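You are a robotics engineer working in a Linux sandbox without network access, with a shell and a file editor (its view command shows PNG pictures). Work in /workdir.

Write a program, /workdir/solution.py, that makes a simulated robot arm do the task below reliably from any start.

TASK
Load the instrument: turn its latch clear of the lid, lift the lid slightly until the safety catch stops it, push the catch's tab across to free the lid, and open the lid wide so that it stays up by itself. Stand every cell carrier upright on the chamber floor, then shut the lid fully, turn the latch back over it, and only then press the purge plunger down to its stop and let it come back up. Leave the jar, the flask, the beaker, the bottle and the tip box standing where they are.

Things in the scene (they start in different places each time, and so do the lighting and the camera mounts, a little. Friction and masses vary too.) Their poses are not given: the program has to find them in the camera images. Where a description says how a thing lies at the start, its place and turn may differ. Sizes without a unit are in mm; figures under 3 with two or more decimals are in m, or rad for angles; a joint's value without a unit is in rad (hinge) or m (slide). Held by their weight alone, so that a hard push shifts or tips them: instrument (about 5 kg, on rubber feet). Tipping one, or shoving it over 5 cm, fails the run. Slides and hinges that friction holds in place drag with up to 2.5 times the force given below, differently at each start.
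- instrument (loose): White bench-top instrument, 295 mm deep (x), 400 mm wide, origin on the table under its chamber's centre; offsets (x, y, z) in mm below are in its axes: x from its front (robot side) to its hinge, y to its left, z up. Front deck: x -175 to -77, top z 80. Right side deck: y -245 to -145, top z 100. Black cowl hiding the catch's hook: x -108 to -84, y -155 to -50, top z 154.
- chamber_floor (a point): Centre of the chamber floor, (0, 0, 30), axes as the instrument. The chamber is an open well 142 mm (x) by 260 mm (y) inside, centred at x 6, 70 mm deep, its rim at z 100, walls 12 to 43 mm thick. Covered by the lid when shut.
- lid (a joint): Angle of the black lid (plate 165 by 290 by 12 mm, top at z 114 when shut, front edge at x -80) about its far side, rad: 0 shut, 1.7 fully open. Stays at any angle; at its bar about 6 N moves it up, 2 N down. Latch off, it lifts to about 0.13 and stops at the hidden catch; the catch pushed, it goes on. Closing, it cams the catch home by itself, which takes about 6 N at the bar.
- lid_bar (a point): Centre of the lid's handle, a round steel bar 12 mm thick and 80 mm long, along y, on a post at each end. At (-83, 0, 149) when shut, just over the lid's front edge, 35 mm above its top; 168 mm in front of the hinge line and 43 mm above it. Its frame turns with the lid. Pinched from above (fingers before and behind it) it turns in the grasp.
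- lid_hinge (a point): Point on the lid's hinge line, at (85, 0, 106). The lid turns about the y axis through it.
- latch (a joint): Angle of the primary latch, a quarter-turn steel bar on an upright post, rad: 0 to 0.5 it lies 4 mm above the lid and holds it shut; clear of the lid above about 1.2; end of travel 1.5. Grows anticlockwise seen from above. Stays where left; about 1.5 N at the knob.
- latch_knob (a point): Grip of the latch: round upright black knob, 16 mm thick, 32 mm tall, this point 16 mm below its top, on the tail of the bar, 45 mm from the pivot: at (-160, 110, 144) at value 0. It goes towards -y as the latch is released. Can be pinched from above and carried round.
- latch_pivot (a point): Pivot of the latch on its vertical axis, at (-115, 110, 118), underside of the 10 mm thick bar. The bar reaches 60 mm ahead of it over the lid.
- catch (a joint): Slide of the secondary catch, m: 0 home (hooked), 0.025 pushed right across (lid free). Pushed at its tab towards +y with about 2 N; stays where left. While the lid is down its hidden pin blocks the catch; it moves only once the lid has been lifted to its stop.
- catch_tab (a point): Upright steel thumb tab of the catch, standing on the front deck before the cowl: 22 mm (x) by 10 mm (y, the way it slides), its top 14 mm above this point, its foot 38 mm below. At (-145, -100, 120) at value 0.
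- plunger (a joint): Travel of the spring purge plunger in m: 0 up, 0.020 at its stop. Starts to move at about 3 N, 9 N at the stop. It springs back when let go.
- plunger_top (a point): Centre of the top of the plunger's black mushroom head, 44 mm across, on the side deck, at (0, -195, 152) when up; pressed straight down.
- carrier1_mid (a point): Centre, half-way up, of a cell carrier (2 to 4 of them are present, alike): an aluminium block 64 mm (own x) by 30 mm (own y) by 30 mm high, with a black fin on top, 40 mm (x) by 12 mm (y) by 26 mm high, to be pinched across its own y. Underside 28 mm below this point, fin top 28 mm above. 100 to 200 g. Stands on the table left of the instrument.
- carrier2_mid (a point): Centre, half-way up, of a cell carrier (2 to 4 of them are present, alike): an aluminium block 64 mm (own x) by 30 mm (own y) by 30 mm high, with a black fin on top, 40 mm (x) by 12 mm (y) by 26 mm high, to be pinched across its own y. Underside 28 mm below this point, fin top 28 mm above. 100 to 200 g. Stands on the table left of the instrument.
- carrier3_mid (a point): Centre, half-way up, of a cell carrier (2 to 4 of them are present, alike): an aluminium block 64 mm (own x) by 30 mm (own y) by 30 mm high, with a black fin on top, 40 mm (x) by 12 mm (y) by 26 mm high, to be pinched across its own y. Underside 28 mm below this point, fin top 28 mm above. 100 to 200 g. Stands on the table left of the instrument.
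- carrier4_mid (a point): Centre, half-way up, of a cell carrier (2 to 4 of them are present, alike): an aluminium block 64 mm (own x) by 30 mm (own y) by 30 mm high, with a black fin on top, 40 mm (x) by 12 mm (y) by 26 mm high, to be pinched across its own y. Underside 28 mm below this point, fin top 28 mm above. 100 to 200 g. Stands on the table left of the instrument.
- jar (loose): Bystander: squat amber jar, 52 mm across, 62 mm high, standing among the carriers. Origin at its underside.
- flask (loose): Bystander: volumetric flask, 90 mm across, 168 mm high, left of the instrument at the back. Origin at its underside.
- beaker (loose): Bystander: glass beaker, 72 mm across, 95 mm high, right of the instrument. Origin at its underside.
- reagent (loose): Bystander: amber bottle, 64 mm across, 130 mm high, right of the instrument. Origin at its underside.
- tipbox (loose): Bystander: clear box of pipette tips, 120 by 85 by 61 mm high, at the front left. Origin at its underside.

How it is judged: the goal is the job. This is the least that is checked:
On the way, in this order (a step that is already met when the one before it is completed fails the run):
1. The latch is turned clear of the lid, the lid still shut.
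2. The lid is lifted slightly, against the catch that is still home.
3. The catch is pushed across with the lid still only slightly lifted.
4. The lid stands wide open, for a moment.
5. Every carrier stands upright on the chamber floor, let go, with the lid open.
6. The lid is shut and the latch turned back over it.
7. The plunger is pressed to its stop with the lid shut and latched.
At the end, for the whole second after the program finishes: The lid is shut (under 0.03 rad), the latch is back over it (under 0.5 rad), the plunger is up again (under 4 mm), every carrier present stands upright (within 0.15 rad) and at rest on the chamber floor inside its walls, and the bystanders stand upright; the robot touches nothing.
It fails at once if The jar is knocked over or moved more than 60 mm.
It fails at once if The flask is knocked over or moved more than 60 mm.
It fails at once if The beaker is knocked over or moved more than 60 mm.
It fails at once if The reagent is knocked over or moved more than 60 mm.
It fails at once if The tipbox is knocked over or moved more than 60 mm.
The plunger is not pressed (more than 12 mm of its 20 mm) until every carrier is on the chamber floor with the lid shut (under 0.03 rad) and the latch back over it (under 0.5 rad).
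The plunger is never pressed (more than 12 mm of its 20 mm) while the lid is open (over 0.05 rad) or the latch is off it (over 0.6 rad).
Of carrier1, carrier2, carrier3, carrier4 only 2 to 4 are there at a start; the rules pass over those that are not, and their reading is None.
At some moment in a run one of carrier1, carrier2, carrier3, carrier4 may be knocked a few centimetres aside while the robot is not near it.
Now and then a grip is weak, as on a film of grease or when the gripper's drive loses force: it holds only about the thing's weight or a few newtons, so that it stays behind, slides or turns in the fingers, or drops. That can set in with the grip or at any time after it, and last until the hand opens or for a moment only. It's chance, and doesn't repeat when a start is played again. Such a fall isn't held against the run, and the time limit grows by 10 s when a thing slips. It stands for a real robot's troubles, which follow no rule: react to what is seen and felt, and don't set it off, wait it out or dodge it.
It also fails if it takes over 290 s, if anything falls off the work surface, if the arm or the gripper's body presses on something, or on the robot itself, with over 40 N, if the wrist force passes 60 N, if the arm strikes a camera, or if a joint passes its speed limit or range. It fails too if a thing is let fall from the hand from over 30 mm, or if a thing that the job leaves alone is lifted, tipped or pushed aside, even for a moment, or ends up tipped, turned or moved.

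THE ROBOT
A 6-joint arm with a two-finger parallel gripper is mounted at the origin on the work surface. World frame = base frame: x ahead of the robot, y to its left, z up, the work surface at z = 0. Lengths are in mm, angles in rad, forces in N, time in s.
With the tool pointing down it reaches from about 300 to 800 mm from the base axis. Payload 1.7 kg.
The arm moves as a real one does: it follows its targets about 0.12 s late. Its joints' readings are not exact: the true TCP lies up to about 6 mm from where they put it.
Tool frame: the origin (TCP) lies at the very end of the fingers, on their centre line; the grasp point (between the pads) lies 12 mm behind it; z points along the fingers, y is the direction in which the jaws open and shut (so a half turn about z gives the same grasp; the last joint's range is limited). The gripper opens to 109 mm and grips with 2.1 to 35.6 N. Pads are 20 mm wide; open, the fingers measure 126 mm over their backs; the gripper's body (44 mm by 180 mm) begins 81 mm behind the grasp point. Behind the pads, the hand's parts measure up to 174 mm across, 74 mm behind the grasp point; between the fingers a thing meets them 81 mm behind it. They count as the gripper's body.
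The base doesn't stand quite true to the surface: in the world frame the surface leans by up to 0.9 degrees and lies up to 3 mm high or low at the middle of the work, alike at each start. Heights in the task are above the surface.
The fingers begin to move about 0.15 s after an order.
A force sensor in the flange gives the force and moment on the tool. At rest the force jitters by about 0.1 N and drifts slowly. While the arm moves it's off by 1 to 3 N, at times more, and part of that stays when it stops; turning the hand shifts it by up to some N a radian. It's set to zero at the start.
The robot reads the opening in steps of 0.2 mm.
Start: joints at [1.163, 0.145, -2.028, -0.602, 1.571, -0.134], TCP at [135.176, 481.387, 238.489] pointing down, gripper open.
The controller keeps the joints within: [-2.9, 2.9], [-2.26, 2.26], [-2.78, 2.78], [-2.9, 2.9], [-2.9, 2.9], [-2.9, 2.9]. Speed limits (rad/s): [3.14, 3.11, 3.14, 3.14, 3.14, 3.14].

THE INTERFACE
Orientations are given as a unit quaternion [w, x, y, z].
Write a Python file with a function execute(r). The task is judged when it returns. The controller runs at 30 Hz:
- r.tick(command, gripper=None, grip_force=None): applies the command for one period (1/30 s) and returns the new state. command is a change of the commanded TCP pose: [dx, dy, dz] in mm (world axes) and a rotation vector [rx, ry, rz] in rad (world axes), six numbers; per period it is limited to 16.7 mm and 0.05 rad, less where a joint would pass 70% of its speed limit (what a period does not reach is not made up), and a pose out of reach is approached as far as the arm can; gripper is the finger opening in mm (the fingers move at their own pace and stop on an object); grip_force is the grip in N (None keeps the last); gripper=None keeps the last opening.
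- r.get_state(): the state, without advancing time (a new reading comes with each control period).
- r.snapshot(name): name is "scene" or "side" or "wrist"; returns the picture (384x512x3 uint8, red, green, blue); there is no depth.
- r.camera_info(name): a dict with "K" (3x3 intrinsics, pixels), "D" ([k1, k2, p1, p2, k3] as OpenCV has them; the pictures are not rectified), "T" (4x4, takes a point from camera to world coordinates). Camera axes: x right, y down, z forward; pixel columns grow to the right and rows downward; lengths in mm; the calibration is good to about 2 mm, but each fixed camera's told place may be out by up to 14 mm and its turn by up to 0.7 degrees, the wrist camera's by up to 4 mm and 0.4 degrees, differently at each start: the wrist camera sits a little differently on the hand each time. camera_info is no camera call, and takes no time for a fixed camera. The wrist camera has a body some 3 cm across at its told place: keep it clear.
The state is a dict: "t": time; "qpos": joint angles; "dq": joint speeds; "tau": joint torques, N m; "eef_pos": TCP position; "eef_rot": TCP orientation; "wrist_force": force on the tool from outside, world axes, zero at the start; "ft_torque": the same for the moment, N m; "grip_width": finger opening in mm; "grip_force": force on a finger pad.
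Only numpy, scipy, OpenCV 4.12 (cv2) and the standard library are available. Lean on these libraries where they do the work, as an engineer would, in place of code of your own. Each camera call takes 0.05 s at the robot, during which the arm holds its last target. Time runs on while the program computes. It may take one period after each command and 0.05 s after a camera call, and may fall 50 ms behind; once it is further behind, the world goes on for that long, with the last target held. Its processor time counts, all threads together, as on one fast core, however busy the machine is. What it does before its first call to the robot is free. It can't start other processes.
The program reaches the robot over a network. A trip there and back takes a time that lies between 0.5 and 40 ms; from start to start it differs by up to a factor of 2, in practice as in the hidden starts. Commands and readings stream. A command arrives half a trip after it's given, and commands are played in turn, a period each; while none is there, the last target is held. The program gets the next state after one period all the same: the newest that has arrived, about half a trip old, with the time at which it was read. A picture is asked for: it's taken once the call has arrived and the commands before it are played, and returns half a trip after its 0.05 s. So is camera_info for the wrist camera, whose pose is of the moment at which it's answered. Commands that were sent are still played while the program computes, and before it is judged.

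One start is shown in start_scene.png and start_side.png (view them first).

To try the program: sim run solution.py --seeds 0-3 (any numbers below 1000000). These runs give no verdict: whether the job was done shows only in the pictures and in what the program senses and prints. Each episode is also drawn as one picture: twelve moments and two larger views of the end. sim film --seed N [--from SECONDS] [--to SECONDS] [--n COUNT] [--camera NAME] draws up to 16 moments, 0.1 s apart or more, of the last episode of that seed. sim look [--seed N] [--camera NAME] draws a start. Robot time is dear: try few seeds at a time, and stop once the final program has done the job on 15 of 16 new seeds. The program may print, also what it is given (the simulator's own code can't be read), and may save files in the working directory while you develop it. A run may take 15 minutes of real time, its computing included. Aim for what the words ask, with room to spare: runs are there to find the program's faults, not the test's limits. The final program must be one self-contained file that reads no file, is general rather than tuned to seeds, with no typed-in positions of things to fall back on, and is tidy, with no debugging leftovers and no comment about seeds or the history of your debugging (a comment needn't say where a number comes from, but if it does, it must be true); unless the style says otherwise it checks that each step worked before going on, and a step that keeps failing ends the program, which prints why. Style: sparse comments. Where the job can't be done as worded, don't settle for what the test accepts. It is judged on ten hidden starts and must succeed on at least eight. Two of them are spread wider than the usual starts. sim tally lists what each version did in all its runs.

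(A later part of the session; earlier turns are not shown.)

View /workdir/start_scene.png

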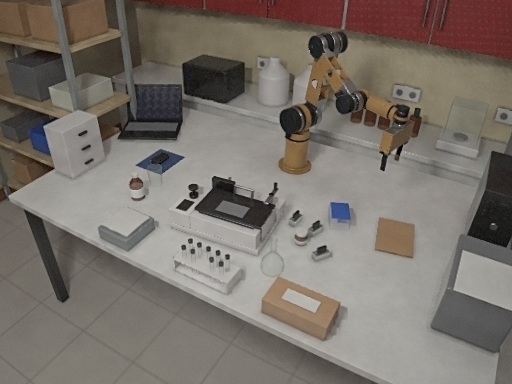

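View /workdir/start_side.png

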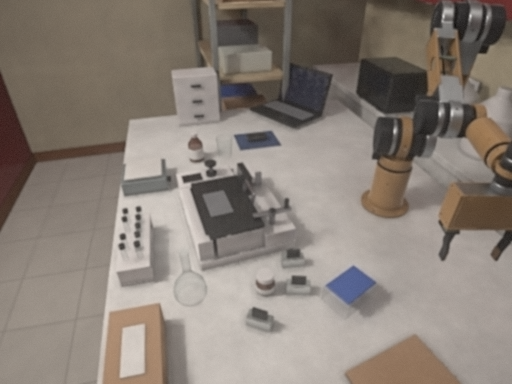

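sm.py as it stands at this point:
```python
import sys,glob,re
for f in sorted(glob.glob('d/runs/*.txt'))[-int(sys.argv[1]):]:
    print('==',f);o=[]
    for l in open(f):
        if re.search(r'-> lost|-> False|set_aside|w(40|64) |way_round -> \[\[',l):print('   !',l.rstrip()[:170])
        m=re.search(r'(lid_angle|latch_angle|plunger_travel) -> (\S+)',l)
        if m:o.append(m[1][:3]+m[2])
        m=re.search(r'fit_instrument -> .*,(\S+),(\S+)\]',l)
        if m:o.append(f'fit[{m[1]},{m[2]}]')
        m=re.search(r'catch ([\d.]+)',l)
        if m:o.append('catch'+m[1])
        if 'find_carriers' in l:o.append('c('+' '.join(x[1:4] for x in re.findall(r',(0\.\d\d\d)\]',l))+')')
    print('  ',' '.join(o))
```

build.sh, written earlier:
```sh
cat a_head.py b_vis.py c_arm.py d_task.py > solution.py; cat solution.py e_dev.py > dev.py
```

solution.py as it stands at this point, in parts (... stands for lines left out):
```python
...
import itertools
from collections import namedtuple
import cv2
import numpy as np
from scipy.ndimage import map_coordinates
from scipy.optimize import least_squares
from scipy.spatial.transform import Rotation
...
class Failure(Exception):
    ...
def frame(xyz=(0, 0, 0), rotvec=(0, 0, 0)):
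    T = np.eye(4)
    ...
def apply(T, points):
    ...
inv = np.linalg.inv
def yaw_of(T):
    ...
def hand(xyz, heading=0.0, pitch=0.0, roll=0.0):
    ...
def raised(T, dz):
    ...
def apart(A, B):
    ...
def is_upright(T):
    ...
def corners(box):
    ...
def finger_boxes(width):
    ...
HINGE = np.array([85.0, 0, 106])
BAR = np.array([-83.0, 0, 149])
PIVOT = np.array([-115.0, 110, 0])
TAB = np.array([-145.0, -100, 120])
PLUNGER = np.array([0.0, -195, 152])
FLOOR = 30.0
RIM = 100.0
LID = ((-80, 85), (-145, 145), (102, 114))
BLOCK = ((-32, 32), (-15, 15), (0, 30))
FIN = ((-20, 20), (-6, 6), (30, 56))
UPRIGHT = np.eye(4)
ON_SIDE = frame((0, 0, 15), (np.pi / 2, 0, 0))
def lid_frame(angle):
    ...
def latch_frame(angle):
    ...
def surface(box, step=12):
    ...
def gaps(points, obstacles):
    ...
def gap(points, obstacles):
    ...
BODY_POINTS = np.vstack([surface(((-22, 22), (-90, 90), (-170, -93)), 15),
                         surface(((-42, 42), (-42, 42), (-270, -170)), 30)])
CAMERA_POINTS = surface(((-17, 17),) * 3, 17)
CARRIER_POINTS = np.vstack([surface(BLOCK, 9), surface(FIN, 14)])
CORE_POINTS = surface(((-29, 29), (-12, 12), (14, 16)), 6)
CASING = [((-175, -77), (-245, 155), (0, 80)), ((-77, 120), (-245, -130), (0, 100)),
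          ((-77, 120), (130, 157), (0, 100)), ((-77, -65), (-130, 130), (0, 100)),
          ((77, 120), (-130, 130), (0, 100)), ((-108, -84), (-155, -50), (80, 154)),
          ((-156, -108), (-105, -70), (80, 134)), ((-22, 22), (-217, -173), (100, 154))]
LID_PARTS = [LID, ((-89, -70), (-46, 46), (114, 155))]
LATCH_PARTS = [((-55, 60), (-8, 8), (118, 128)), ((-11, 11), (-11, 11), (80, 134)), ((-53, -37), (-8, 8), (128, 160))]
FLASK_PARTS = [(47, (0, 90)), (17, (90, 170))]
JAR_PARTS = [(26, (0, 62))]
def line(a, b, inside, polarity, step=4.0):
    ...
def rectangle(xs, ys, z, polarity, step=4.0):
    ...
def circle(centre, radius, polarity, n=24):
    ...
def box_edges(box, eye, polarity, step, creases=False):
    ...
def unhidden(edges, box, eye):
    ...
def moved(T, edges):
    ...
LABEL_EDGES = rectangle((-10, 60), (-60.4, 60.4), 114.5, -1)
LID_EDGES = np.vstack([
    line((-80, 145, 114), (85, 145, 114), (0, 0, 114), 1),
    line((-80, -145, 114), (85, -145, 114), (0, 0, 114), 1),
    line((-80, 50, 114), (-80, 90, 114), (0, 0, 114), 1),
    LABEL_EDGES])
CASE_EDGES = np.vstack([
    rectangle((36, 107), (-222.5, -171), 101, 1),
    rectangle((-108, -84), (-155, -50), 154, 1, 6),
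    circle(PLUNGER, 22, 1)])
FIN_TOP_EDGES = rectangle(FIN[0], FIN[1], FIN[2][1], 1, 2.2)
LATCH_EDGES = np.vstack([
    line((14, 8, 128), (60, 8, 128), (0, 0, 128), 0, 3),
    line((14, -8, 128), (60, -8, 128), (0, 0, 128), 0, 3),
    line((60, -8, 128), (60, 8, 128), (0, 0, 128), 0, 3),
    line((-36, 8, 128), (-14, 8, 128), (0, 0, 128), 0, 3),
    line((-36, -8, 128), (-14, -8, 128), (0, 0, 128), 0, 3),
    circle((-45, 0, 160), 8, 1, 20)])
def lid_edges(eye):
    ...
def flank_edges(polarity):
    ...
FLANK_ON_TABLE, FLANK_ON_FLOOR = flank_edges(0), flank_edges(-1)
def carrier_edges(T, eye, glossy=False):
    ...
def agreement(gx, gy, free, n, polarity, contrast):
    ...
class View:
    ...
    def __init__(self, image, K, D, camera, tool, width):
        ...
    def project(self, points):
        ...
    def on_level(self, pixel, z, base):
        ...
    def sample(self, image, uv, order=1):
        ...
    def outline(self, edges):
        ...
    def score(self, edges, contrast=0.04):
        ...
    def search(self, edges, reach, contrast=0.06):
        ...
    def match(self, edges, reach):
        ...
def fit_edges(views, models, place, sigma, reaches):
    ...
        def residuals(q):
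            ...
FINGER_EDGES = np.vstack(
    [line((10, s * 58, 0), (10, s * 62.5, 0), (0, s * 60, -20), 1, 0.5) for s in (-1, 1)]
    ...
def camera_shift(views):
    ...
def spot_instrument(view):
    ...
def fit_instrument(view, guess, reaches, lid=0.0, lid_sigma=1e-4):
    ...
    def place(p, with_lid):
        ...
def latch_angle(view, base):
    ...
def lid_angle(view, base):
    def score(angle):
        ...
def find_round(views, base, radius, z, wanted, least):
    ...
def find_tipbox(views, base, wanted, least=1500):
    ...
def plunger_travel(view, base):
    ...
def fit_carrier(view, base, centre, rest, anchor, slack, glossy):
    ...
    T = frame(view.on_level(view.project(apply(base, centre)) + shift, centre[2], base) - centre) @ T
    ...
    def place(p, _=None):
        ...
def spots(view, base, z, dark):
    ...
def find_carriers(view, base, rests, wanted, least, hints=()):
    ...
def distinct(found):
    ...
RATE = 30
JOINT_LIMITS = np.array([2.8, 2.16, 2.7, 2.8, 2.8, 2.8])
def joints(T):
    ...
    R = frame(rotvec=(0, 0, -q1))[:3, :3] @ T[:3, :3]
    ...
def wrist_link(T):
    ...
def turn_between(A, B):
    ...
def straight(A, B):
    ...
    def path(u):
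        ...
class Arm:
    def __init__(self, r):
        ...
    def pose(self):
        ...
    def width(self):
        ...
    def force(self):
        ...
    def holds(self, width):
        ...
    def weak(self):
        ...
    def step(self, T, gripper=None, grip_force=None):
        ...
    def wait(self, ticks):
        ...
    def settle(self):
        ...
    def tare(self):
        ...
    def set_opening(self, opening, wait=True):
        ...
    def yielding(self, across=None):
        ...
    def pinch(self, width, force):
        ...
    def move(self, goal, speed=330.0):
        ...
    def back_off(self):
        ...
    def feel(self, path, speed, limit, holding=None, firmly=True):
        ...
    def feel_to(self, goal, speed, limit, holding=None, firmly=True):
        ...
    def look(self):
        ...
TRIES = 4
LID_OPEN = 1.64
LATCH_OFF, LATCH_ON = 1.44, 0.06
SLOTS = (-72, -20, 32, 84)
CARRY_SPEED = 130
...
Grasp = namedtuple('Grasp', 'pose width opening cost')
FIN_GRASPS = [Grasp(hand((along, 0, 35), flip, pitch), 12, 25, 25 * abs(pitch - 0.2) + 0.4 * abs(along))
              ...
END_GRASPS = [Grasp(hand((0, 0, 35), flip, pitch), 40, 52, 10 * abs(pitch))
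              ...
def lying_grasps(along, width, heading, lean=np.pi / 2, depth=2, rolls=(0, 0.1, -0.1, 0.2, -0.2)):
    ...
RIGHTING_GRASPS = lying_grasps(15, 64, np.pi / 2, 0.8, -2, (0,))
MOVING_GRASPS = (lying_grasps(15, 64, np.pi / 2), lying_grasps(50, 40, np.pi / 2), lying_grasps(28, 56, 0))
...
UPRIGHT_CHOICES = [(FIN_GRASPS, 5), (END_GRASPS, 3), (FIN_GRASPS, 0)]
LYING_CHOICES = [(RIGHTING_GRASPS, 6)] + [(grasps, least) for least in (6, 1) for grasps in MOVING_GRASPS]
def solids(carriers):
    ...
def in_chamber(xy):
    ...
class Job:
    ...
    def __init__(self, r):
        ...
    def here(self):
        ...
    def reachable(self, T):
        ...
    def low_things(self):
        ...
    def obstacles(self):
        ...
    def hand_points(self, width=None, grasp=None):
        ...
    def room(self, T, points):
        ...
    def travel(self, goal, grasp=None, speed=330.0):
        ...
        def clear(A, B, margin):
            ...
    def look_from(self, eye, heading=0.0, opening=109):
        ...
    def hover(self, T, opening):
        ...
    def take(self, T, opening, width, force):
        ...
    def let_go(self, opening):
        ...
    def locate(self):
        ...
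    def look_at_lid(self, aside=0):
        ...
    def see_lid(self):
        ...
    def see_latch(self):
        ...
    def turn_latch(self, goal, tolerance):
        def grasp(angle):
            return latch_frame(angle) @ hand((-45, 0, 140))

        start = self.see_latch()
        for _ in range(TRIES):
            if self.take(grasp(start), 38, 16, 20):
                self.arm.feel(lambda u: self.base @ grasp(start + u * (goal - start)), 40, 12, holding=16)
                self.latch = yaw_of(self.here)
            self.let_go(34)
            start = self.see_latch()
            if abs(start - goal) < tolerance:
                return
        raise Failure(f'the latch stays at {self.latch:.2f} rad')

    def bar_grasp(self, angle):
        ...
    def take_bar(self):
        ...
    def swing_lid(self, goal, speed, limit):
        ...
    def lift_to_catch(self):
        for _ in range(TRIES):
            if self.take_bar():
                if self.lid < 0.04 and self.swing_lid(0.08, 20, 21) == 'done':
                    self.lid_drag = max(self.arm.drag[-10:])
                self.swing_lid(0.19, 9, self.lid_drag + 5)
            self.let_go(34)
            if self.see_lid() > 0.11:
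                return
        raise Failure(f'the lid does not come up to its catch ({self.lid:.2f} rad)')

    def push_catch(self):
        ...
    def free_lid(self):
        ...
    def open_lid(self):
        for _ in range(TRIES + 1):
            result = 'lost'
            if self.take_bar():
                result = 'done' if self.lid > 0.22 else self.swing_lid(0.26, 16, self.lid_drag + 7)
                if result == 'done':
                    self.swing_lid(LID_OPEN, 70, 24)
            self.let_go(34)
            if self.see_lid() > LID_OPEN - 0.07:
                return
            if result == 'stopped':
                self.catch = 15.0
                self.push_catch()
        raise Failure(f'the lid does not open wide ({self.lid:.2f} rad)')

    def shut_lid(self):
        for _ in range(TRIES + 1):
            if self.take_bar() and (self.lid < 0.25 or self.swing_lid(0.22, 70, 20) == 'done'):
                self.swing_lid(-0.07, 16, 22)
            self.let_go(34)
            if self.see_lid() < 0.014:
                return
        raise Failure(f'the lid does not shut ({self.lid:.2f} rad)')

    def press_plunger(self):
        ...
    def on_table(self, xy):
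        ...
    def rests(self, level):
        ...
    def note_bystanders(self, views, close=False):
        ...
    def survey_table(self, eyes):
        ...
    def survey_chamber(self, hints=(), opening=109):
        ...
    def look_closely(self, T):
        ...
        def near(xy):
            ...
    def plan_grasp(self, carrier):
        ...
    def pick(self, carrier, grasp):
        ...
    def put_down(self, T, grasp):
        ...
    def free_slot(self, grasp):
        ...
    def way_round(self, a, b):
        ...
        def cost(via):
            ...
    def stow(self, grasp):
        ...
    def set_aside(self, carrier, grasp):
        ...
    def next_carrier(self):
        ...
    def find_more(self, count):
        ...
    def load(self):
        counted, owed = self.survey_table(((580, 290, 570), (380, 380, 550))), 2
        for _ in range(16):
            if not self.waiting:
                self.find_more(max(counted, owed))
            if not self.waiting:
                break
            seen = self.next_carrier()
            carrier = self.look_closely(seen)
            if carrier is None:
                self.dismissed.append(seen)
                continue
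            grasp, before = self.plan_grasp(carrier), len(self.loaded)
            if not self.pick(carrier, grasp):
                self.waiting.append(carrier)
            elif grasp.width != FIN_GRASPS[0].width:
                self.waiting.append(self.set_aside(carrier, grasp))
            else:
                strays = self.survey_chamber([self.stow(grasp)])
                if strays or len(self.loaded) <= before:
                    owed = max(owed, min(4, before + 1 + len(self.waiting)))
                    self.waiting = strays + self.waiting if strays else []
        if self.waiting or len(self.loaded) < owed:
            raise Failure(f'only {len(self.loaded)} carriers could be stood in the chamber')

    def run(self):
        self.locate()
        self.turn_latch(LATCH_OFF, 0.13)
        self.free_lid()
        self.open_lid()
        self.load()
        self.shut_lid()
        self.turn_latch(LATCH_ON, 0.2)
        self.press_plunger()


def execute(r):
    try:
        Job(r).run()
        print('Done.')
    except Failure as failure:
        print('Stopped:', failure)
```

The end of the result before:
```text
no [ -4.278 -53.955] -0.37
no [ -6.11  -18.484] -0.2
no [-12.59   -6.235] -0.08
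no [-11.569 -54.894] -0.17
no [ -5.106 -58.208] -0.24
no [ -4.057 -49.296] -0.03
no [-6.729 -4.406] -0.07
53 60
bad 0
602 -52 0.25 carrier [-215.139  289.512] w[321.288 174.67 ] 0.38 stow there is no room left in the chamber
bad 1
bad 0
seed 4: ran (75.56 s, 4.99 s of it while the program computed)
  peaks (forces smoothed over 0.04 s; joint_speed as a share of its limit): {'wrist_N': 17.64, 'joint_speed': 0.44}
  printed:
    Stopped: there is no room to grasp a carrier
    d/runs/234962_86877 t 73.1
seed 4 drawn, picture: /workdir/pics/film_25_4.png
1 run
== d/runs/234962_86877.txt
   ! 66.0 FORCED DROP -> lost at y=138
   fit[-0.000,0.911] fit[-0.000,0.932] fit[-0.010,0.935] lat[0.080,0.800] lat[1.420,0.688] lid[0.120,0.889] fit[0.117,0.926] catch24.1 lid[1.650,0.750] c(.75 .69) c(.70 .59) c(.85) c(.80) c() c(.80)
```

```bash
cd /workdir; tail -2 d/runs/234962_86877.txt; python3 - <<'E'
exec(open('vw.py').read())
L,V=load('234962');w=V[-1];v=View(*w['args'])
class A: width=opening=30;mount=inv(v.tool)@v.camera
Arm=lambda r:A()
j=Job(None);j.base=w['base'];j.lid=1.65;j.latch=1.42
C=find_carriers(v,j.base,[raised(ON_SIDE,30)],in_chamber,.5)[0][0]
for gs in MOVING_GRASPS:
    for g in gs[:5]:
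        T=C@g.pose;G=gaps(apply(T,j.hand_points(g.opening+2)),j.obstacles());print(g.width,j.reachable(T),round(j.room(T,j.hand_points(g.opening+2)),1),G.round(0))
j.lid=1.6
for g in FIN_GRASPS[:12]:
    j.loaded=[];o=[]
    for k in range(4):
        T=j.free_slot(g)
        if T is None:o.append(None);break
        j.loaded.append(T@inv(g.pose));o.append(j.loaded[-1][:2,3].round().tolist())
    print(g.pose[0,3],round(g.pose[0,2],2),o)
E
```

```text
  70.7-  70.7 find_carriers -> [] v11
  73.1-  73.1 find_carriers -> [[T[-15.  112.2  43.1]y-0.35,0.805]] v12
64 True -4.2 [  4. 153.   4.  -4.  34.  73. 108. 172.  11.  67.   6.   0.  34.]
64 True -5.9 [  1. 159.   2.  -6.  45.  73. 106. 179.  21.  75.  -3.  -5.  34.]
64 True -4.9 [  7. 147.   5.  -5.  24.  76. 112. 166.   1.  65.  15.   9.  34.]
64 True -10.2 [ -2. 164.  -0.  -6.  50.  73. 104. 186.  32.  88.  -1. -10.  34.]
64 True -5.9 [  9. 140.   6.  -3.  13.  80. 117. 158.  -6.  47.  27.  20.  35.]
40 True -4.7 [  4. 127.  40.  -5.  38.  44.  81. 141.  23.  67.   6.   0.   1.]
40 True -6.0 [ -0. 133.  36.  -6.  50.  44.  77. 149.  33.  75.  -3.  -4.   1.]
40 True -5.7 [  6. 121.  42.  -6.  26.  49.  86. 134.  13.  66.  15.   9.  -1.]
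40 True -5.5 [ -3. 137.  33.  -6.  62.  44.  75. 157.  43.  88.  -2.  -5.  -0.]
40 True -3.7 [  8. 114.  43.  -4.  14.  56.  92. 128.  -2.  48.  24.  19.   8.]
56 False -inf [ 26. 128.  -5.  14.  68.  58.  85. 167.  59.  94.  53.  52.  29.]
56 True -9.3 [ 27. 140.  -9.  15.  65.  68.  95. 176.  54.  94.  54.  52.  40.]
56 False -inf [ 24. 118.  -2.  12.  72.  46.  75. 156.  61.  95.  53.  50.  22.]
56 True -13.4 [ 28. 151. -13.  16.  62.  78. 107. 186.  48.  94.  54.  53.  52.]
56 False -inf [ 23. 109.   0.   9.  77.  33.  63. 143.  64.  94.  49.  50.  17.]
0.0 0.2 [[-12.0, -72.0], [-12.0, -20.0], [-12.0, 32.0], [-12.0, 84.0]]
-7.0 0.2 [[-12.0, -72.0], [-12.0, -20.0], [-12.0, 32.0], [-12.0, 84.0]]
7.0 0.2 [[-12.0, -72.0], [-12.0, -20.0], [-12.0, 32.0], [-12.0, 84.0]]
0.0 0.1 [[-12.0, -72.0], [-12.0, -20.0], [-12.0, 32.0], [-12.0, 84.0]]
-7.0 0.1 [[-12.0, -72.0], [-12.0, -20.0], [-12.0, 32.0], [-12.0, 84.0]]
7.0 0.1 [[-22.0, -72.0], [-22.0, -20.0], [-22.0, 32.0], [-22.0, 84.0]]
0.0 0.0 [None]
-7.0 0.0 [[-22.0, -72.0], [-22.0, -20.0], [-22.0, 32.0], [-22.0, 84.0]]
7.0 0.0 [None]
0.0 0.34 [[-12.0, -72.0], [-12.0, -20.0], [-12.0, 32.0], [-12.0, 84.0]]
-7.0 0.34 [[-12.0, -72.0], [-12.0, -20.0], [-12.0, 32.0], [-12.0, 84.0]]
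7.0 0.34 [[-12.0, -72.0], [-12.0, -20.0], [-12.0, 32.0], [-12.0, 84.0]]
```

```bash
cd /workdir; python3 - <<'E'
s=open('d_task.py').read()
s=s.replace("""            if not self.pick(carrier, grasp):
                self.waiting.append(carrier)
            elif grasp.width != FIN_GRASPS[0].width:
""","""            if not self.pick(carrier, grasp):
                print('A carrier was not gripped firmly; trying again.')
                self.waiting.append(carrier)
            elif grasp.width != FIN_GRASPS[0].width or self.free_slot(grasp) is None:
                print('Setting a carrier aside for a better grasp.')
""")
s=s.replace("""                    owed = max(""","""                    print('A carrier did not arrive in the chamber; searching.')
                    owed = max(""")
s=s.replace("""            if carrier is None:
""","""            if carrier is None:
                print('No carrier where one was expected.')
""")
s=s.replace("""carriers could be stood in the chamber')
""","""carriers could be stood in the chamber')
        print(f'{len(self.loaded)} carriers stand in the chamber; {counted} were counted on the table.')
""")
s=s.replace("""        for _ in range(TRIES):
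            if self.take_bar():
                if self.lid < 0.04""","""        for attempt in range(TRIES):
            if self.take_bar():
                if self.lid < 0.04""").replace("self.lid_drag + 5)","self.lid_drag + 5 + attempt)")
s=s.replace("""        for _ in range(TRIES + 1):
            if self.take_bar() and (self.lid < 0.25""","""        for attempt in range(TRIES + 1):
            if self.take_bar() and (self.lid < 0.25""").replace("(-0.07, 16, 22)","(-0.07, 16, 22 + 2 * attempt)")
s=s.replace("""        self.turn_latch(LATCH_OFF, 0.13)
        self.free_lid()
        self.open_lid()
""","""        self.turn_latch(LATCH_OFF, 0.13)
        self.free_lid()
        self.open_lid()
        print(f'Opened: latch {self.latch:.2f} rad, catch {self.catch:.0f} mm, lid {self.lid:.2f} rad.')
""").replace("""        self.press_plunger()

""","""        self.press_plunger()
        print(f'Shut and purged: lid {self.lid:.3f} rad, latch {self.latch:.2f} rad.')

""").replace("        print('Done.')\n","")
open('d_task.py','w').write(s)
E
sh build.sh; python3 -m pyflakes solution.py; awk 'length>120{print FILENAME": "FNR}' solution.py; wc -l solution.py; sed -n 1,420p solution.py
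```

```bash
cd /workdir; sim run dev.py --seeds 100-103; python3 sm.py 4
```

```text
solution.py: 818
solution.py: 917
solution.py: 1052
solution.py: 1083
1233 solution.py
"""Load the instrument: unlatch, free the catch, open, load the carriers, shut, latch, purge.

Units are mm, rad, N and s. Poses are 4x4 matrices.
"""
import itertools
from collections import namedtuple

import cv2
import numpy as np
from scipy.ndimage import map_coordinates
from scipy.optimize import least_squares
from scipy.spatial.transform import Rotation

cv2.setNumThreads(1)


class Failure(Exception):
    pass


# ---------------------------------------------------------------- geometry

def frame(xyz=(0, 0, 0), rotvec=(0, 0, 0)):
    T = np.eye(4)
    T[:3, :3] = cv2.Rodrigues(np.array(rotvec, float))[0]
    T[:3, 3] = xyz
    return T


def apply(T, points):
    return np.asarray(points, float) @ T[:3, :3].T + T[:3, 3]


inv = np.linalg.inv


def yaw_of(T):
    return np.arctan2(T[1, 0], T[0, 0])


def hand(xyz, heading=0.0, pitch=0.0, roll=0.0):
    """Tool pointing down, camera side towards `heading`; pitch swings the fingers that way."""
    return (frame(xyz, (0, 0, heading)) @ frame(rotvec=(0, -pitch, 0))
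            @ frame(rotvec=(np.pi + roll, 0, 0)))


def raised(T, dz):
    return frame((0, 0, dz)) @ T


def apart(A, B):
    return np.hypot(*(A - B)[:2, 3])


def is_upright(T):
    return T[2, 2] > 0.9


def corners(box):
    return np.array(list(itertools.product(*box)), float)


def finger_boxes(width):
    parts = ((10, 0, 9, (-28, 0)), (11, 0, 13, (-86, -28)), (14, -3, 33, (-93, -83)))
    return [((-x, x), sorted((side * (width / 2 + inner), side * (width / 2 + outer))), z)
            for x, inner, outer, z in parts for side in (-1, 1)]


HINGE = np.array([85.0, 0, 106])
BAR = np.array([-83.0, 0, 149])
PIVOT = np.array([-115.0, 110, 0])
TAB = np.array([-145.0, -100, 120])
PLUNGER = np.array([0.0, -195, 152])
FLOOR = 30.0
RIM = 100.0
LID = ((-80, 85), (-145, 145), (102, 114))
BLOCK = ((-32, 32), (-15, 15), (0, 30))
FIN = ((-20, 20), (-6, 6), (30, 56))
UPRIGHT = np.eye(4)
ON_SIDE = frame((0, 0, 15), (np.pi / 2, 0, 0))


def lid_frame(angle):
    return frame(HINGE, (0, angle, 0)) @ frame(-HINGE)


def latch_frame(angle):
    return frame(PIVOT, (0, 0, angle))


# ---------------------------------------------------------------- clearance

def surface(box, step=12):
    axes = [np.linspace(a, b, int((b - a) / step) + 2) for a, b in box]
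    points = np.array(list(itertools.product(*axes)))
    return points[np.isclose(points[:, :, None], np.array(box, float)).any((1, 2))]


def gaps(points, obstacles):
    """Distance from the points to each obstacle, (pose, box) or (pose, (radius, heights))."""
    result = []
    for T, shape in obstacles:
        p = (points - T[:3, 3]) @ T[:3, :3]
        if len(shape) == 2:
            p, shape = np.c_[np.hypot(p[:, 0], p[:, 1]), p[:, 2]], ((-shape[0], shape[0]), shape[1])
        box = np.array(shape, float)
        d = np.abs(p - box.mean(1)) - (box[:, 1] - box[:, 0]) / 2
        result.append((np.linalg.norm(np.maximum(d, 0), axis=1) + np.minimum(d.max(1), 0)).min())
    return np.array(result)


def gap(points, obstacles):
    return gaps(points, obstacles).min(initial=np.inf)


BODY_POINTS = np.vstack([surface(((-22, 22), (-90, 90), (-170, -93)), 15),
                         surface(((-42, 42), (-42, 42), (-270, -170)), 30)])
CAMERA_POINTS = surface(((-17, 17),) * 3, 17)
CARRIER_POINTS = np.vstack([surface(BLOCK, 9), surface(FIN, 14)])
CORE_POINTS = surface(((-29, 29), (-12, 12), (14, 16)), 6)
CASING = [((-175, -77), (-245, 155), (0, 80)), ((-77, 120), (-245, -130), (0, 100)),
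          ((-77, 120), (130, 157), (0, 100)), ((-77, -65), (-130, 130), (0, 100)),
          ((77, 120), (-130, 130), (0, 100)), ((-108, -84), (-155, -50), (80, 154)),
          ((-156, -108), (-105, -70), (80, 134)), ((-22, 22), (-217, -173), (100, 154))]
LID_PARTS = [LID, ((-89, -70), (-46, 46), (114, 155))]
LATCH_PARTS = [((-55, 60), (-8, 8), (118, 128)), ((-11, 11), (-11, 11), (80, 134)), ((-53, -37), (-8, 8), (128, 160))]
FLASK_PARTS = [(47, (0, 90)), (17, (90, 170))]
JAR_PARTS = [(26, (0, 62))]


# ---------------------------------------------------------------- edge models
# A row is: point, tangent, a point on the inner side, polarity (1 dark inside, -1 light, 0 either).

def line(a, b, inside, polarity, step=4.0):
    a, b = np.array(a, float), np.array(b, float)
    length = np.linalg.norm(b - a)
    n = max(2, int(length / step))
    points = a + np.outer((np.arange(n) + 1) / (n + 1), b - a)
    return np.c_[points, np.tile(np.r_[(b - a) / length, inside, polarity], (n, 1))]


def rectangle(xs, ys, z, polarity, step=4.0):
    c = [(xs[0], ys[0], z), (xs[1], ys[0], z), (xs[1], ys[1], z), (xs[0], ys[1], z)]
    return np.vstack([line(c[i - 1], c[i], np.mean(c, 0), polarity, step) for i in range(4)])


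def circle(centre, radius, polarity, n=24):
    a = np.arange(n) * 2 * np.pi / n
    c, s = np.cos(a), np.sin(a)
    return np.c_[centre + radius * np.c_[c, s, 0 * a], -s, c, 0 * a, np.tile(np.r_[centre, polarity], (n, 1))]


def box_edges(box, eye, polarity, step, creases=False):
    """Outline of a box as seen from `eye`, and on request the edges between its visible faces."""
    box = np.array(box, float)
    facing = np.c_[eye < box[:, 0], eye > box[:, 1]]
    rows = []
    for k, (i, j) in enumerate(((1, 2), (0, 2), (0, 1))):
        for si, sj in itertools.product((0, 1), repeat=2):
            faces = int(facing[i, si]) + int(facing[j, sj])
            if faces == 1 or (faces == 2 and creases):
                ends = np.zeros((2, 3))
                ends[:, i], ends[:, j], ends[:, k] = box[i, si], box[j, sj], box[k]
                ray = ends.mean(0) - eye
                seen = np.sqrt(max(1e-4, 1 - ray[k] ** 2 / (ray @ ray)))
                if seen > 0.2:
                    rows.append(line(*ends, box.mean(1), polarity if faces == 1 else 0, step / seen))
    return np.vstack(rows)


def unhidden(edges, box, eye):
    ray = eye - edges[:, :3] + 1e-9
    t = (np.array(box, float)[None] - edges[:, :3, None]) / ray[:, :, None]
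    near, far = t.min(2).max(1), t.max(2).min(1)
    return edges[(near > far) | (far < 2e-3)]


def moved(T, edges):
    return np.c_[apply(T, edges[:, :3]), edges[:, 3:6] @ T[:3, :3].T, apply(T, edges[:, 6:9]), edges[:, 9]]


LABEL_EDGES = rectangle((-10, 60), (-60.4, 60.4), 114.5, -1)
LID_EDGES = np.vstack([
    line((-80, 145, 114), (85, 145, 114), (0, 0, 114), 1),
    line((-80, -145, 114), (85, -145, 114), (0, 0, 114), 1),
    line((-80, 50, 114), (-80, 90, 114), (0, 0, 114), 1),
    LABEL_EDGES])
CASE_EDGES = np.vstack([
    rectangle((36, 107), (-222.5, -171), 101, 1),
    rectangle((-108, -84), (-155, -50), 154, 1, 6),
    circle(PLUNGER, 22, 1)])
FIN_TOP_EDGES = rectangle(FIN[0], FIN[1], FIN[2][1], 1, 2.2)
LATCH_EDGES = np.vstack([
    line((14, 8, 128), (60, 8, 128), (0, 0, 128), 0, 3),
    line((14, -8, 128), (60, -8, 128), (0, 0, 128), 0, 3),
    line((60, -8, 128), (60, 8, 128), (0, 0, 128), 0, 3),
    line((-36, 8, 128), (-14, 8, 128), (0, 0, 128), 0, 3),
    line((-36, -8, 128), (-14, -8, 128), (0, 0, 128), 0, 3),
    circle((-45, 0, 160), 8, 1, 20)])


def lid_edges(eye):
    rows = [box_edges(LID, eye, 1, 6)]
    rows[0] = rows[0][rows[0][:, 0] < 75]
    if eye[2] > 160:
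        rows.append(LABEL_EDGES)
    across = np.cross(BAR - eye, (0, 1, 0))
    for side in (-6, 6):
        middle = BAR + side * across / np.linalg.norm(across)
        rows.append(unhidden(line(middle - (0, 38, 0), middle + (0, 38, 0), BAR, 0), LID, eye))
    return np.vstack(rows)


def flank_edges(polarity):
    """The upward faces of a lying carrier: block, studs and fin. `polarity` is that of its bare metal."""
    rows = [rectangle(BLOCK[0], (-30, 0), 15, polarity, 3), line((-20, -30, 15), (20, -30, 15), (0, 0, 15), -1, 3),
            line((-20, -56, 6), (20, -56, 6), (0, -43, 6), 0)]
    for s in (-1, 1):
        rows += [line((s * 20, -40, 6), (s * 20, -56, 6), (0, -43, 6), 0),
                 line((s * 21.5, -39, 4.5), (s * 30.5, -39, 4.5), (s * 26, -34, 4.5), polarity, 1.5),
                 line((s * 21.5, -33, 4.5), (s * 21.5, -39, 4.5), (s * 26, -34, 4.5), -1, 1.5)]
    return moved(frame(rotvec=(-np.pi / 2, 0, 0)), np.vstack(rows))


FLANK_ON_TABLE, FLANK_ON_FLOOR = flank_edges(0), flank_edges(-1)


def carrier_edges(T, eye, glossy=False):
    """Of a glossy fin only the top looks dark."""
    if not is_upright(T):
        return FLANK_ON_FLOOR if T[2, 3] > FLOOR else FLANK_ON_TABLE
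    eye = apply(inv(T), eye)
    fin = FIN_TOP_EDGES if glossy else unhidden(box_edges(FIN, eye, 1, 2.5), BLOCK, eye)
    return np.vstack([fin, unhidden(box_edges(BLOCK, eye, 0, 6, creases=True), FIN, eye)])


# ---------------------------------------------------------------- pictures

def agreement(gx, gy, free, n, polarity, contrast):
    across = gx * n[:, 0] + gy * n[:, 1]
    across = np.where(polarity == 0, np.abs(across), across * polarity)
    along = np.abs(gx * n[:, 1] - gy * n[:, 0])
    each = (across - 0.5 * along) / np.sqrt(gx ** 2 + gy ** 2 + contrast ** 2)
    return (each * free).sum(-1) / np.maximum(free.sum(-1), 0.75 * len(n))


class View:
    """One wrist picture with its camera pose."""

    def __init__(self, image, K, D, camera, tool, width):
        self.image, self.K, self.D = image, K, D
        self.camera, self.tool = camera, tool
        self.eye = camera[:3, 3]
        self.to_camera = inv(camera)
        gray = cv2.GaussianBlur(image.astype(np.float32).mean(2), (0, 0), 0.7)
        self.gray = gray / np.percentile(gray[::4, ::4], 70)
        self.gx = cv2.Sobel(self.gray, cv2.CV_32F, 1, 0, scale=1 / 8)
        self.gy = cv2.Sobel(self.gray, cv2.CV_32F, 0, 1, scale=1 / 8)
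        free = np.ones(gray.shape, np.uint8)
        if width is not None:
            for box in finger_boxes(width):
                outline = cv2.convexHull(self.project(apply(tool, corners(box))).astype(np.int32))
                cv2.fillConvexPoly(free, outline, 0)
            free[360:] = 0
        self.free = cv2.erode(free, np.ones((7, 7), np.uint8), borderValue=0)

    def project(self, points):
        p = apply(self.to_camera, points)
        xy = p[..., :2] / np.maximum(p[..., 2:], 1.0)
        r2 = np.minimum((xy ** 2).sum(-1, keepdims=True), 2.0)
        return xy * (1 + self.D[0] * r2 + self.D[1] * r2 ** 2) * np.diag(self.K)[:2] + self.K[:2, 2]

    def on_level(self, pixel, z, base):
        """Where a pixel's ray meets height z of the frame `base`, in that frame."""
        ray = cv2.undistortPoints(np.array(pixel, float).reshape(1, 1, 2), self.K, self.D)[0, 0]
        T = inv(base) @ self.camera
        d = T[:3, :3] @ np.r_[ray, 1]
        return T[:3, 3] + d * (z - T[2, 3]) / d[2]

    def sample(self, image, uv, order=1):
        return map_coordinates(image, [uv[..., 1], uv[..., 0]], order=order)

    def outline(self, edges):
        uv = self.project(edges[:, :3])
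        t = self.project(edges[:, :3] + edges[:, 3:6]) - uv
        n = np.c_[-t[:, 1], t[:, 0]] / (np.linalg.norm(t, axis=1)[:, None] + 1e-9)
        outward = np.where((n * (uv - self.project(edges[:, 6:9]))).sum(1) < 0, -1, 1)
        return uv, n * outward[:, None]

    def score(self, edges, contrast=0.04):
        """Agreement (up to 1) of a model with the picture."""
        uv, n = self.outline(edges)
        return agreement(self.sample(self.gx, uv), self.sample(self.gy, uv), self.sample(self.free, uv, 0),
                         n, edges[:, 9], contrast)

    def search(self, edges, reach, contrast=0.06):
        """Best score among shifts of up to `reach` pixels, and that shift."""
        uv, n = self.outline(edges)
        shifts = np.mgrid[-reach:reach + 1, -reach:reach + 1].reshape(2, -1).T
        h, w = self.free.shape
        u, v = np.round(uv).astype(np.int32).T
        k = np.clip(v + shifts[:, 1:], 0, h - 1) * w + np.clip(u + shifts[:, :1], 0, w - 1)
        scores = agreement(self.gx.take(k), self.gy.take(k), self.free.take(k), n.astype(np.float32),
                           edges[:, 9].astype(np.float32), contrast)
        return scores.max(), shifts[scores.argmax()]

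    def match(self, edges, reach):
        """For each model point the nearest strong edge along its normal."""
        uv, n = self.outline(edges)
        s = np.arange(-reach - 0.5, reach + 0.6, 0.5)
        probes = uv[:, None] + s[:, None] * n[:, None]
        g = self.sample(self.gx, probes) * n[:, :1] + self.sample(self.gy, probes) * n[:, 1:]
        g = np.where(edges[:, 9:] == 0, np.abs(g), g * edges[:, 9:])
        peak = (g[:, 1:-1] >= g[:, :-2]) & (g[:, 1:-1] >= g[:, 2:])
        k = np.argmax(peak * g[:, 1:-1] * np.exp(-0.7 * (s[1:-1] / reach) ** 2), 1) + 1
        i = np.arange(len(k))
        a, b, c = g[i, k - 1], g[i, k], g[i, k + 1]
        found = uv + n * (s[k] + np.clip(0.25 * (a - c) / np.minimum(a - 2 * b + c, -1e-6), -0.5, 0.5))[:, None]
        weight = np.clip(b / 0.05, 0, 1) * peak[i, k - 1] * self.sample(self.free, found, 0)
        return found, n, weight


def fit_edges(views, models, place, sigma, reaches):
    """Parameters p, with priors sigma, for which place(p, i) lays model i on the edges of view i."""
    p = np.zeros(len(sigma))
    for reach in reaches:
        matches = [v.match(moved(place(p, i), models[i]), reach) for i, v in enumerate(views)]

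        def residuals(q):
            rows = [((v.project(apply(place(q, i), m[:, :3])) - found) * n).sum(1) * weight
                    for i, (v, m, (found, n, weight)) in enumerate(zip(views, models, matches))]
            soft = 0.4 * reach
            return np.r_[soft * np.arctan(np.concatenate(rows) / soft), q / sigma]

        p = least_squares(residuals, p, x_scale=sigma, max_nfev=8).x
    return p


FINGER_EDGES = np.vstack(
    [line((10, s * 58, 0), (10, s * 62.5, 0), (0, s * 60, -20), 1, 0.5) for s in (-1, 1)]
    + [line((10, s * 63, -2), (10, s * 63, -26), (10, s * 57, -15), 1, 2) for s in (-1, 1)])


def camera_shift(views):
    """Error of the wrist camera's told place, in tool axes, from where the open fingers appear."""
    shifts = np.array(list(itertools.product(np.arange(-6, 6.1, 1.0), np.arange(-6, 6.1, 1.0), (-3, 0, 3))))
    start = max(shifts, key=lambda s: views[0].score(moved(views[0].tool @ frame(s), FINGER_EDGES), 0.15))
    p = fit_edges(views, [FINGER_EDGES] * len(views), lambda p, i: views[i].tool @ frame(start + p),
                  np.full(3, 5.0), (4, 2, 1.5))
    return -(start + p)


def spot_instrument(view):
    """Rough pose of the shut instrument, by matching its lid in a plan view."""
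    cell, half = 3.0, 150
    centre = view.on_level(view.K[:2, 2], 114, np.eye(4))
    s = np.arange(-half, half) * cell
    grid = centre + np.stack(np.meshgrid(s, s, [0], indexing='ij'), -1)[:, :, 0]
    uv = view.project(grid)
    plan = cv2.GaussianBlur(view.sample(view.gray, uv), (0, 0), 1.2)
    free = cv2.erode(view.sample(view.free, uv, 0), np.ones((7, 7), np.uint8))
    g = np.dstack(np.gradient(plan))
    g *= (free / np.sqrt((g ** 2).sum(2) + 0.02 ** 2))[..., None]
    outline = np.vstack([rectangle((-80, 88), (-145, 145), 114, 1), LID_EDGES])
    best = (-np.inf, None)
    for yaw in np.arange(-0.9, 0.91, 0.04):
        e = moved(frame(rotvec=(0, 0, yaw)), outline)
        n = np.c_[-e[:, 4], e[:, 3]]
        n *= (np.sign((n * (e[:, :2] - e[:, 6:8])).sum(1)) * e[:, 9])[:, None]
        template = np.zeros((121, 121, 2), np.float32)
        ij = np.round(e[:, :2] / cell).astype(int) + 60
        template[ij[:, 0], ij[:, 1]] = n
        _, value, _, (j, i) = cv2.minMaxLoc(cv2.matchTemplate(g, template, cv2.TM_CCORR))
        if value > best[0]:
            best = (value, frame((*grid[i + 60, j + 60, :2], 0), (0, 0, yaw)))
    return best[1]


def fit_instrument(view, guess, reaches, lid=0.0, lid_sigma=1e-4):
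    """Pose of the instrument, angle of its nearly shut lid, and their score."""
    def place(p, with_lid):
        T = guess @ frame(p[:3] + (0, 0, 114), p[3:6]) @ frame((0, 0, -114))
        return T @ lid_frame(lid + p[6]) if with_lid else T

    p = fit_edges([view] * 2, [CASE_EDGES, LID_EDGES], place,
                  np.array([20, 20, 8, 0.003, 0.003, 0.1, lid_sigma]), reaches)
    model = np.vstack([moved(place(p, 0), CASE_EDGES), moved(place(p, 1), LID_EDGES)])
    return place(p, 0), lid + p[6], view.score(model)


def latch_angle(view, base):
    return max((view.search(moved(base @ latch_frame(a), LATCH_EDGES), 4, 0.04)[0], a)
               for a in np.arange(-0.1, 1.6, 0.02))[::-1]


def lid_angle(view, base):
    def score(angle):
        T = base @ lid_frame(angle)
        return view.search(moved(T, lid_edges(apply(inv(T), view.eye))), 2, 0.04)[0]

    return max((score(a), a) for a in np.arange(0, 1.72, 0.015))[::-1]


def find_round(views, base, radius, z, wanted, least):
    """Place of the best round outline of this radius at height z, or None."""
    best = (least, None)
    for view in views:
        for uv in itertools.product(range(30, 500, 50), range(30, 340, 50)):
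            centre = view.on_level(uv, z, base)
            if wanted(centre[:2]):
                score, shift = view.search(moved(base, circle(centre, radius, 0, 40)), 25, 0.015)
                if score > best[0]:
                    best = (score, view.on_level(np.add(uv, shift), z, base)[:2])
    return None if best[1] is None else frame((*best[1], 0))


def find_tipbox(views, base, wanted, least=1500):
    """The tip box as an obstacle, from as much of its blue top as shows, or None."""
    best = (least, None)
    for view in views:
```

```text
seed 100: ran (131.05 s, 4.91 s of it while the program computed)
  peaks (forces smoothed over 0.04 s; joint_speed as a share of its limit): {'wrist_N': 28.21, 'joint_speed': 0.45}
  printed:
    Opened: latch 1.44 rad, catch 24 mm, lid 1.65 rad.
    2 carriers stand in the chamber; 2 were counted on the table.
    Shut and purged: lid -0.002 rad, latch 0.08 rad.
    d/runs/235180_37120 t 129.7
seed 101: ran (133.64 s, 5.48 s of it while the program computed)
  peaks (forces smoothed over 0.04 s; joint_speed as a share of its limit): {'wrist_N': 29.9, 'joint_speed': 0.47}
  printed:
    Opened: latch 1.48 rad, catch 25 mm, lid 1.64 rad.
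    2 carriers stand in the chamber; 2 were counted on the table.
    Shut and purged: lid -0.001 rad, latch 0.06 rad.
    d/runs/235182_13853 t 132.3
seed 102: ran (175.91 s, 8.23 s of it while the program computed)
  peaks (forces smoothed over 0.04 s; joint_speed as a share of its limit): {'wrist_N': 29.38, 'joint_speed': 0.44}
  printed:
    Opened: latch 1.46 rad, catch 25 mm, lid 1.64 rad.
    4 carriers stand in the chamber; 4 were counted on the table.
    Shut and purged: lid 0.005 rad, latch 0.06 rad.
    d/runs/235245_217 t 174.5
seed 103: ran (160.62 s, 6.73 s of it while the program computed)
  peaks (forces smoothed over 0.04 s; joint_speed as a share of its limit): {'wrist_N': 28.67, 'joint_speed': 0.47}
  printed:
    Opened: latch 1.42 rad, catch 25 mm, lid 1.65 rad.
    3 carriers stand in the chamber; 3 were counted on the table.
    Shut and purged: lid -0.004 rad, latch 0.08 rad.
    d/runs/235221_97544 t 159.2
seed 100 drawn, picture: /workdir/pics/film_29_100.png
seed 101 drawn, picture: /workdir/pics/film_29_101.png
seed 102 drawn, picture: /workdir/pics/film_29_102.png
seed 103 drawn, picture: /workdir/pics/film_29_103.png
4 run
== d/runs/235180_37120.txt
   fit[-0.000,0.896] fit[-0.000,0.913] fit[-0.009,0.913] lat[0.160,0.775] lat[1.440,0.677] lid[0.120,0.799] fit[0.122,0.866] catch24.3 lid[1.650,0.710] c(.71 .69) c(.74 .65) c(.74) c(.82) c(.81) c(.92 .82) c() c() lid[0.030,0.774] fit[-0.011,0.884] lat[1.440,0.721] lat[0.080,0.777] plu0
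== d/runs/235182_13853.txt
   !   80.1-  80.1 way_round -> [[-171.48  295.14]]
   fit[-0.000,0.916] fit[-0.000,0.932] fit[-0.007,0.934] lat[0.080,0.780] lat[1.480,0.736] lid[0.135,0.873] fit[0.121,0.929] catch25.0 lid[1.635,0.700] c(.68) c(.67 .64) c(.79) c(.81) c(.78) c(.94 .81) c() c() lid[0.000,0.906] fit[-0.009,0.934] lat[1.460,0.728] lat[0.060,0.772] plu-1
== d/runs/235221_97544.txt
   !  105.0- 105.0 way_round -> [[-114.46  498.67]]
   fit[-0.000,0.922] fit[-0.000,0.910] fit[-0.007,0.913] lat[0.040,0.757] lat[1.420,0.646] lid[0.105,0.827] fit[0.120,0.888] catch24.6 lid[1.650,0.749] c(.76 .75 .57) c(.64 .61 .58) c(.78) c(.85) c(.83) c(.95 .84) c(.81) c(.95 .94 .82) c() c() lid[0.015,0.792] fit[-0.011,0.917] lat[1.440,0.700] lat[0.080,0.749] plu-1
== d/runs/235245_217.txt
   !  122.7- 122.7 way_round -> [[-58.57 481.92]]
   fit[-0.000,0.886] fit[-0.000,0.937] fit[-0.010,0.940] lat[0.060,0.836] lat[1.460,0.783] lid[0.120,0.847] fit[0.121,0.927] catch24.8 lid[1.635,0.771] c(.75 .73 .67 .65) c(.75 .70 .67) c(.79) c(.89) c(.82) c(.94 .86) c(.82) c(.95 .92 .84) c(.82) c(.94 .92 .80 .80) c() c() lid[0.000,0.874] fit[-0.005,0.943] lat[1.480,0.782] lat[0.060,0.853] plu-1
```

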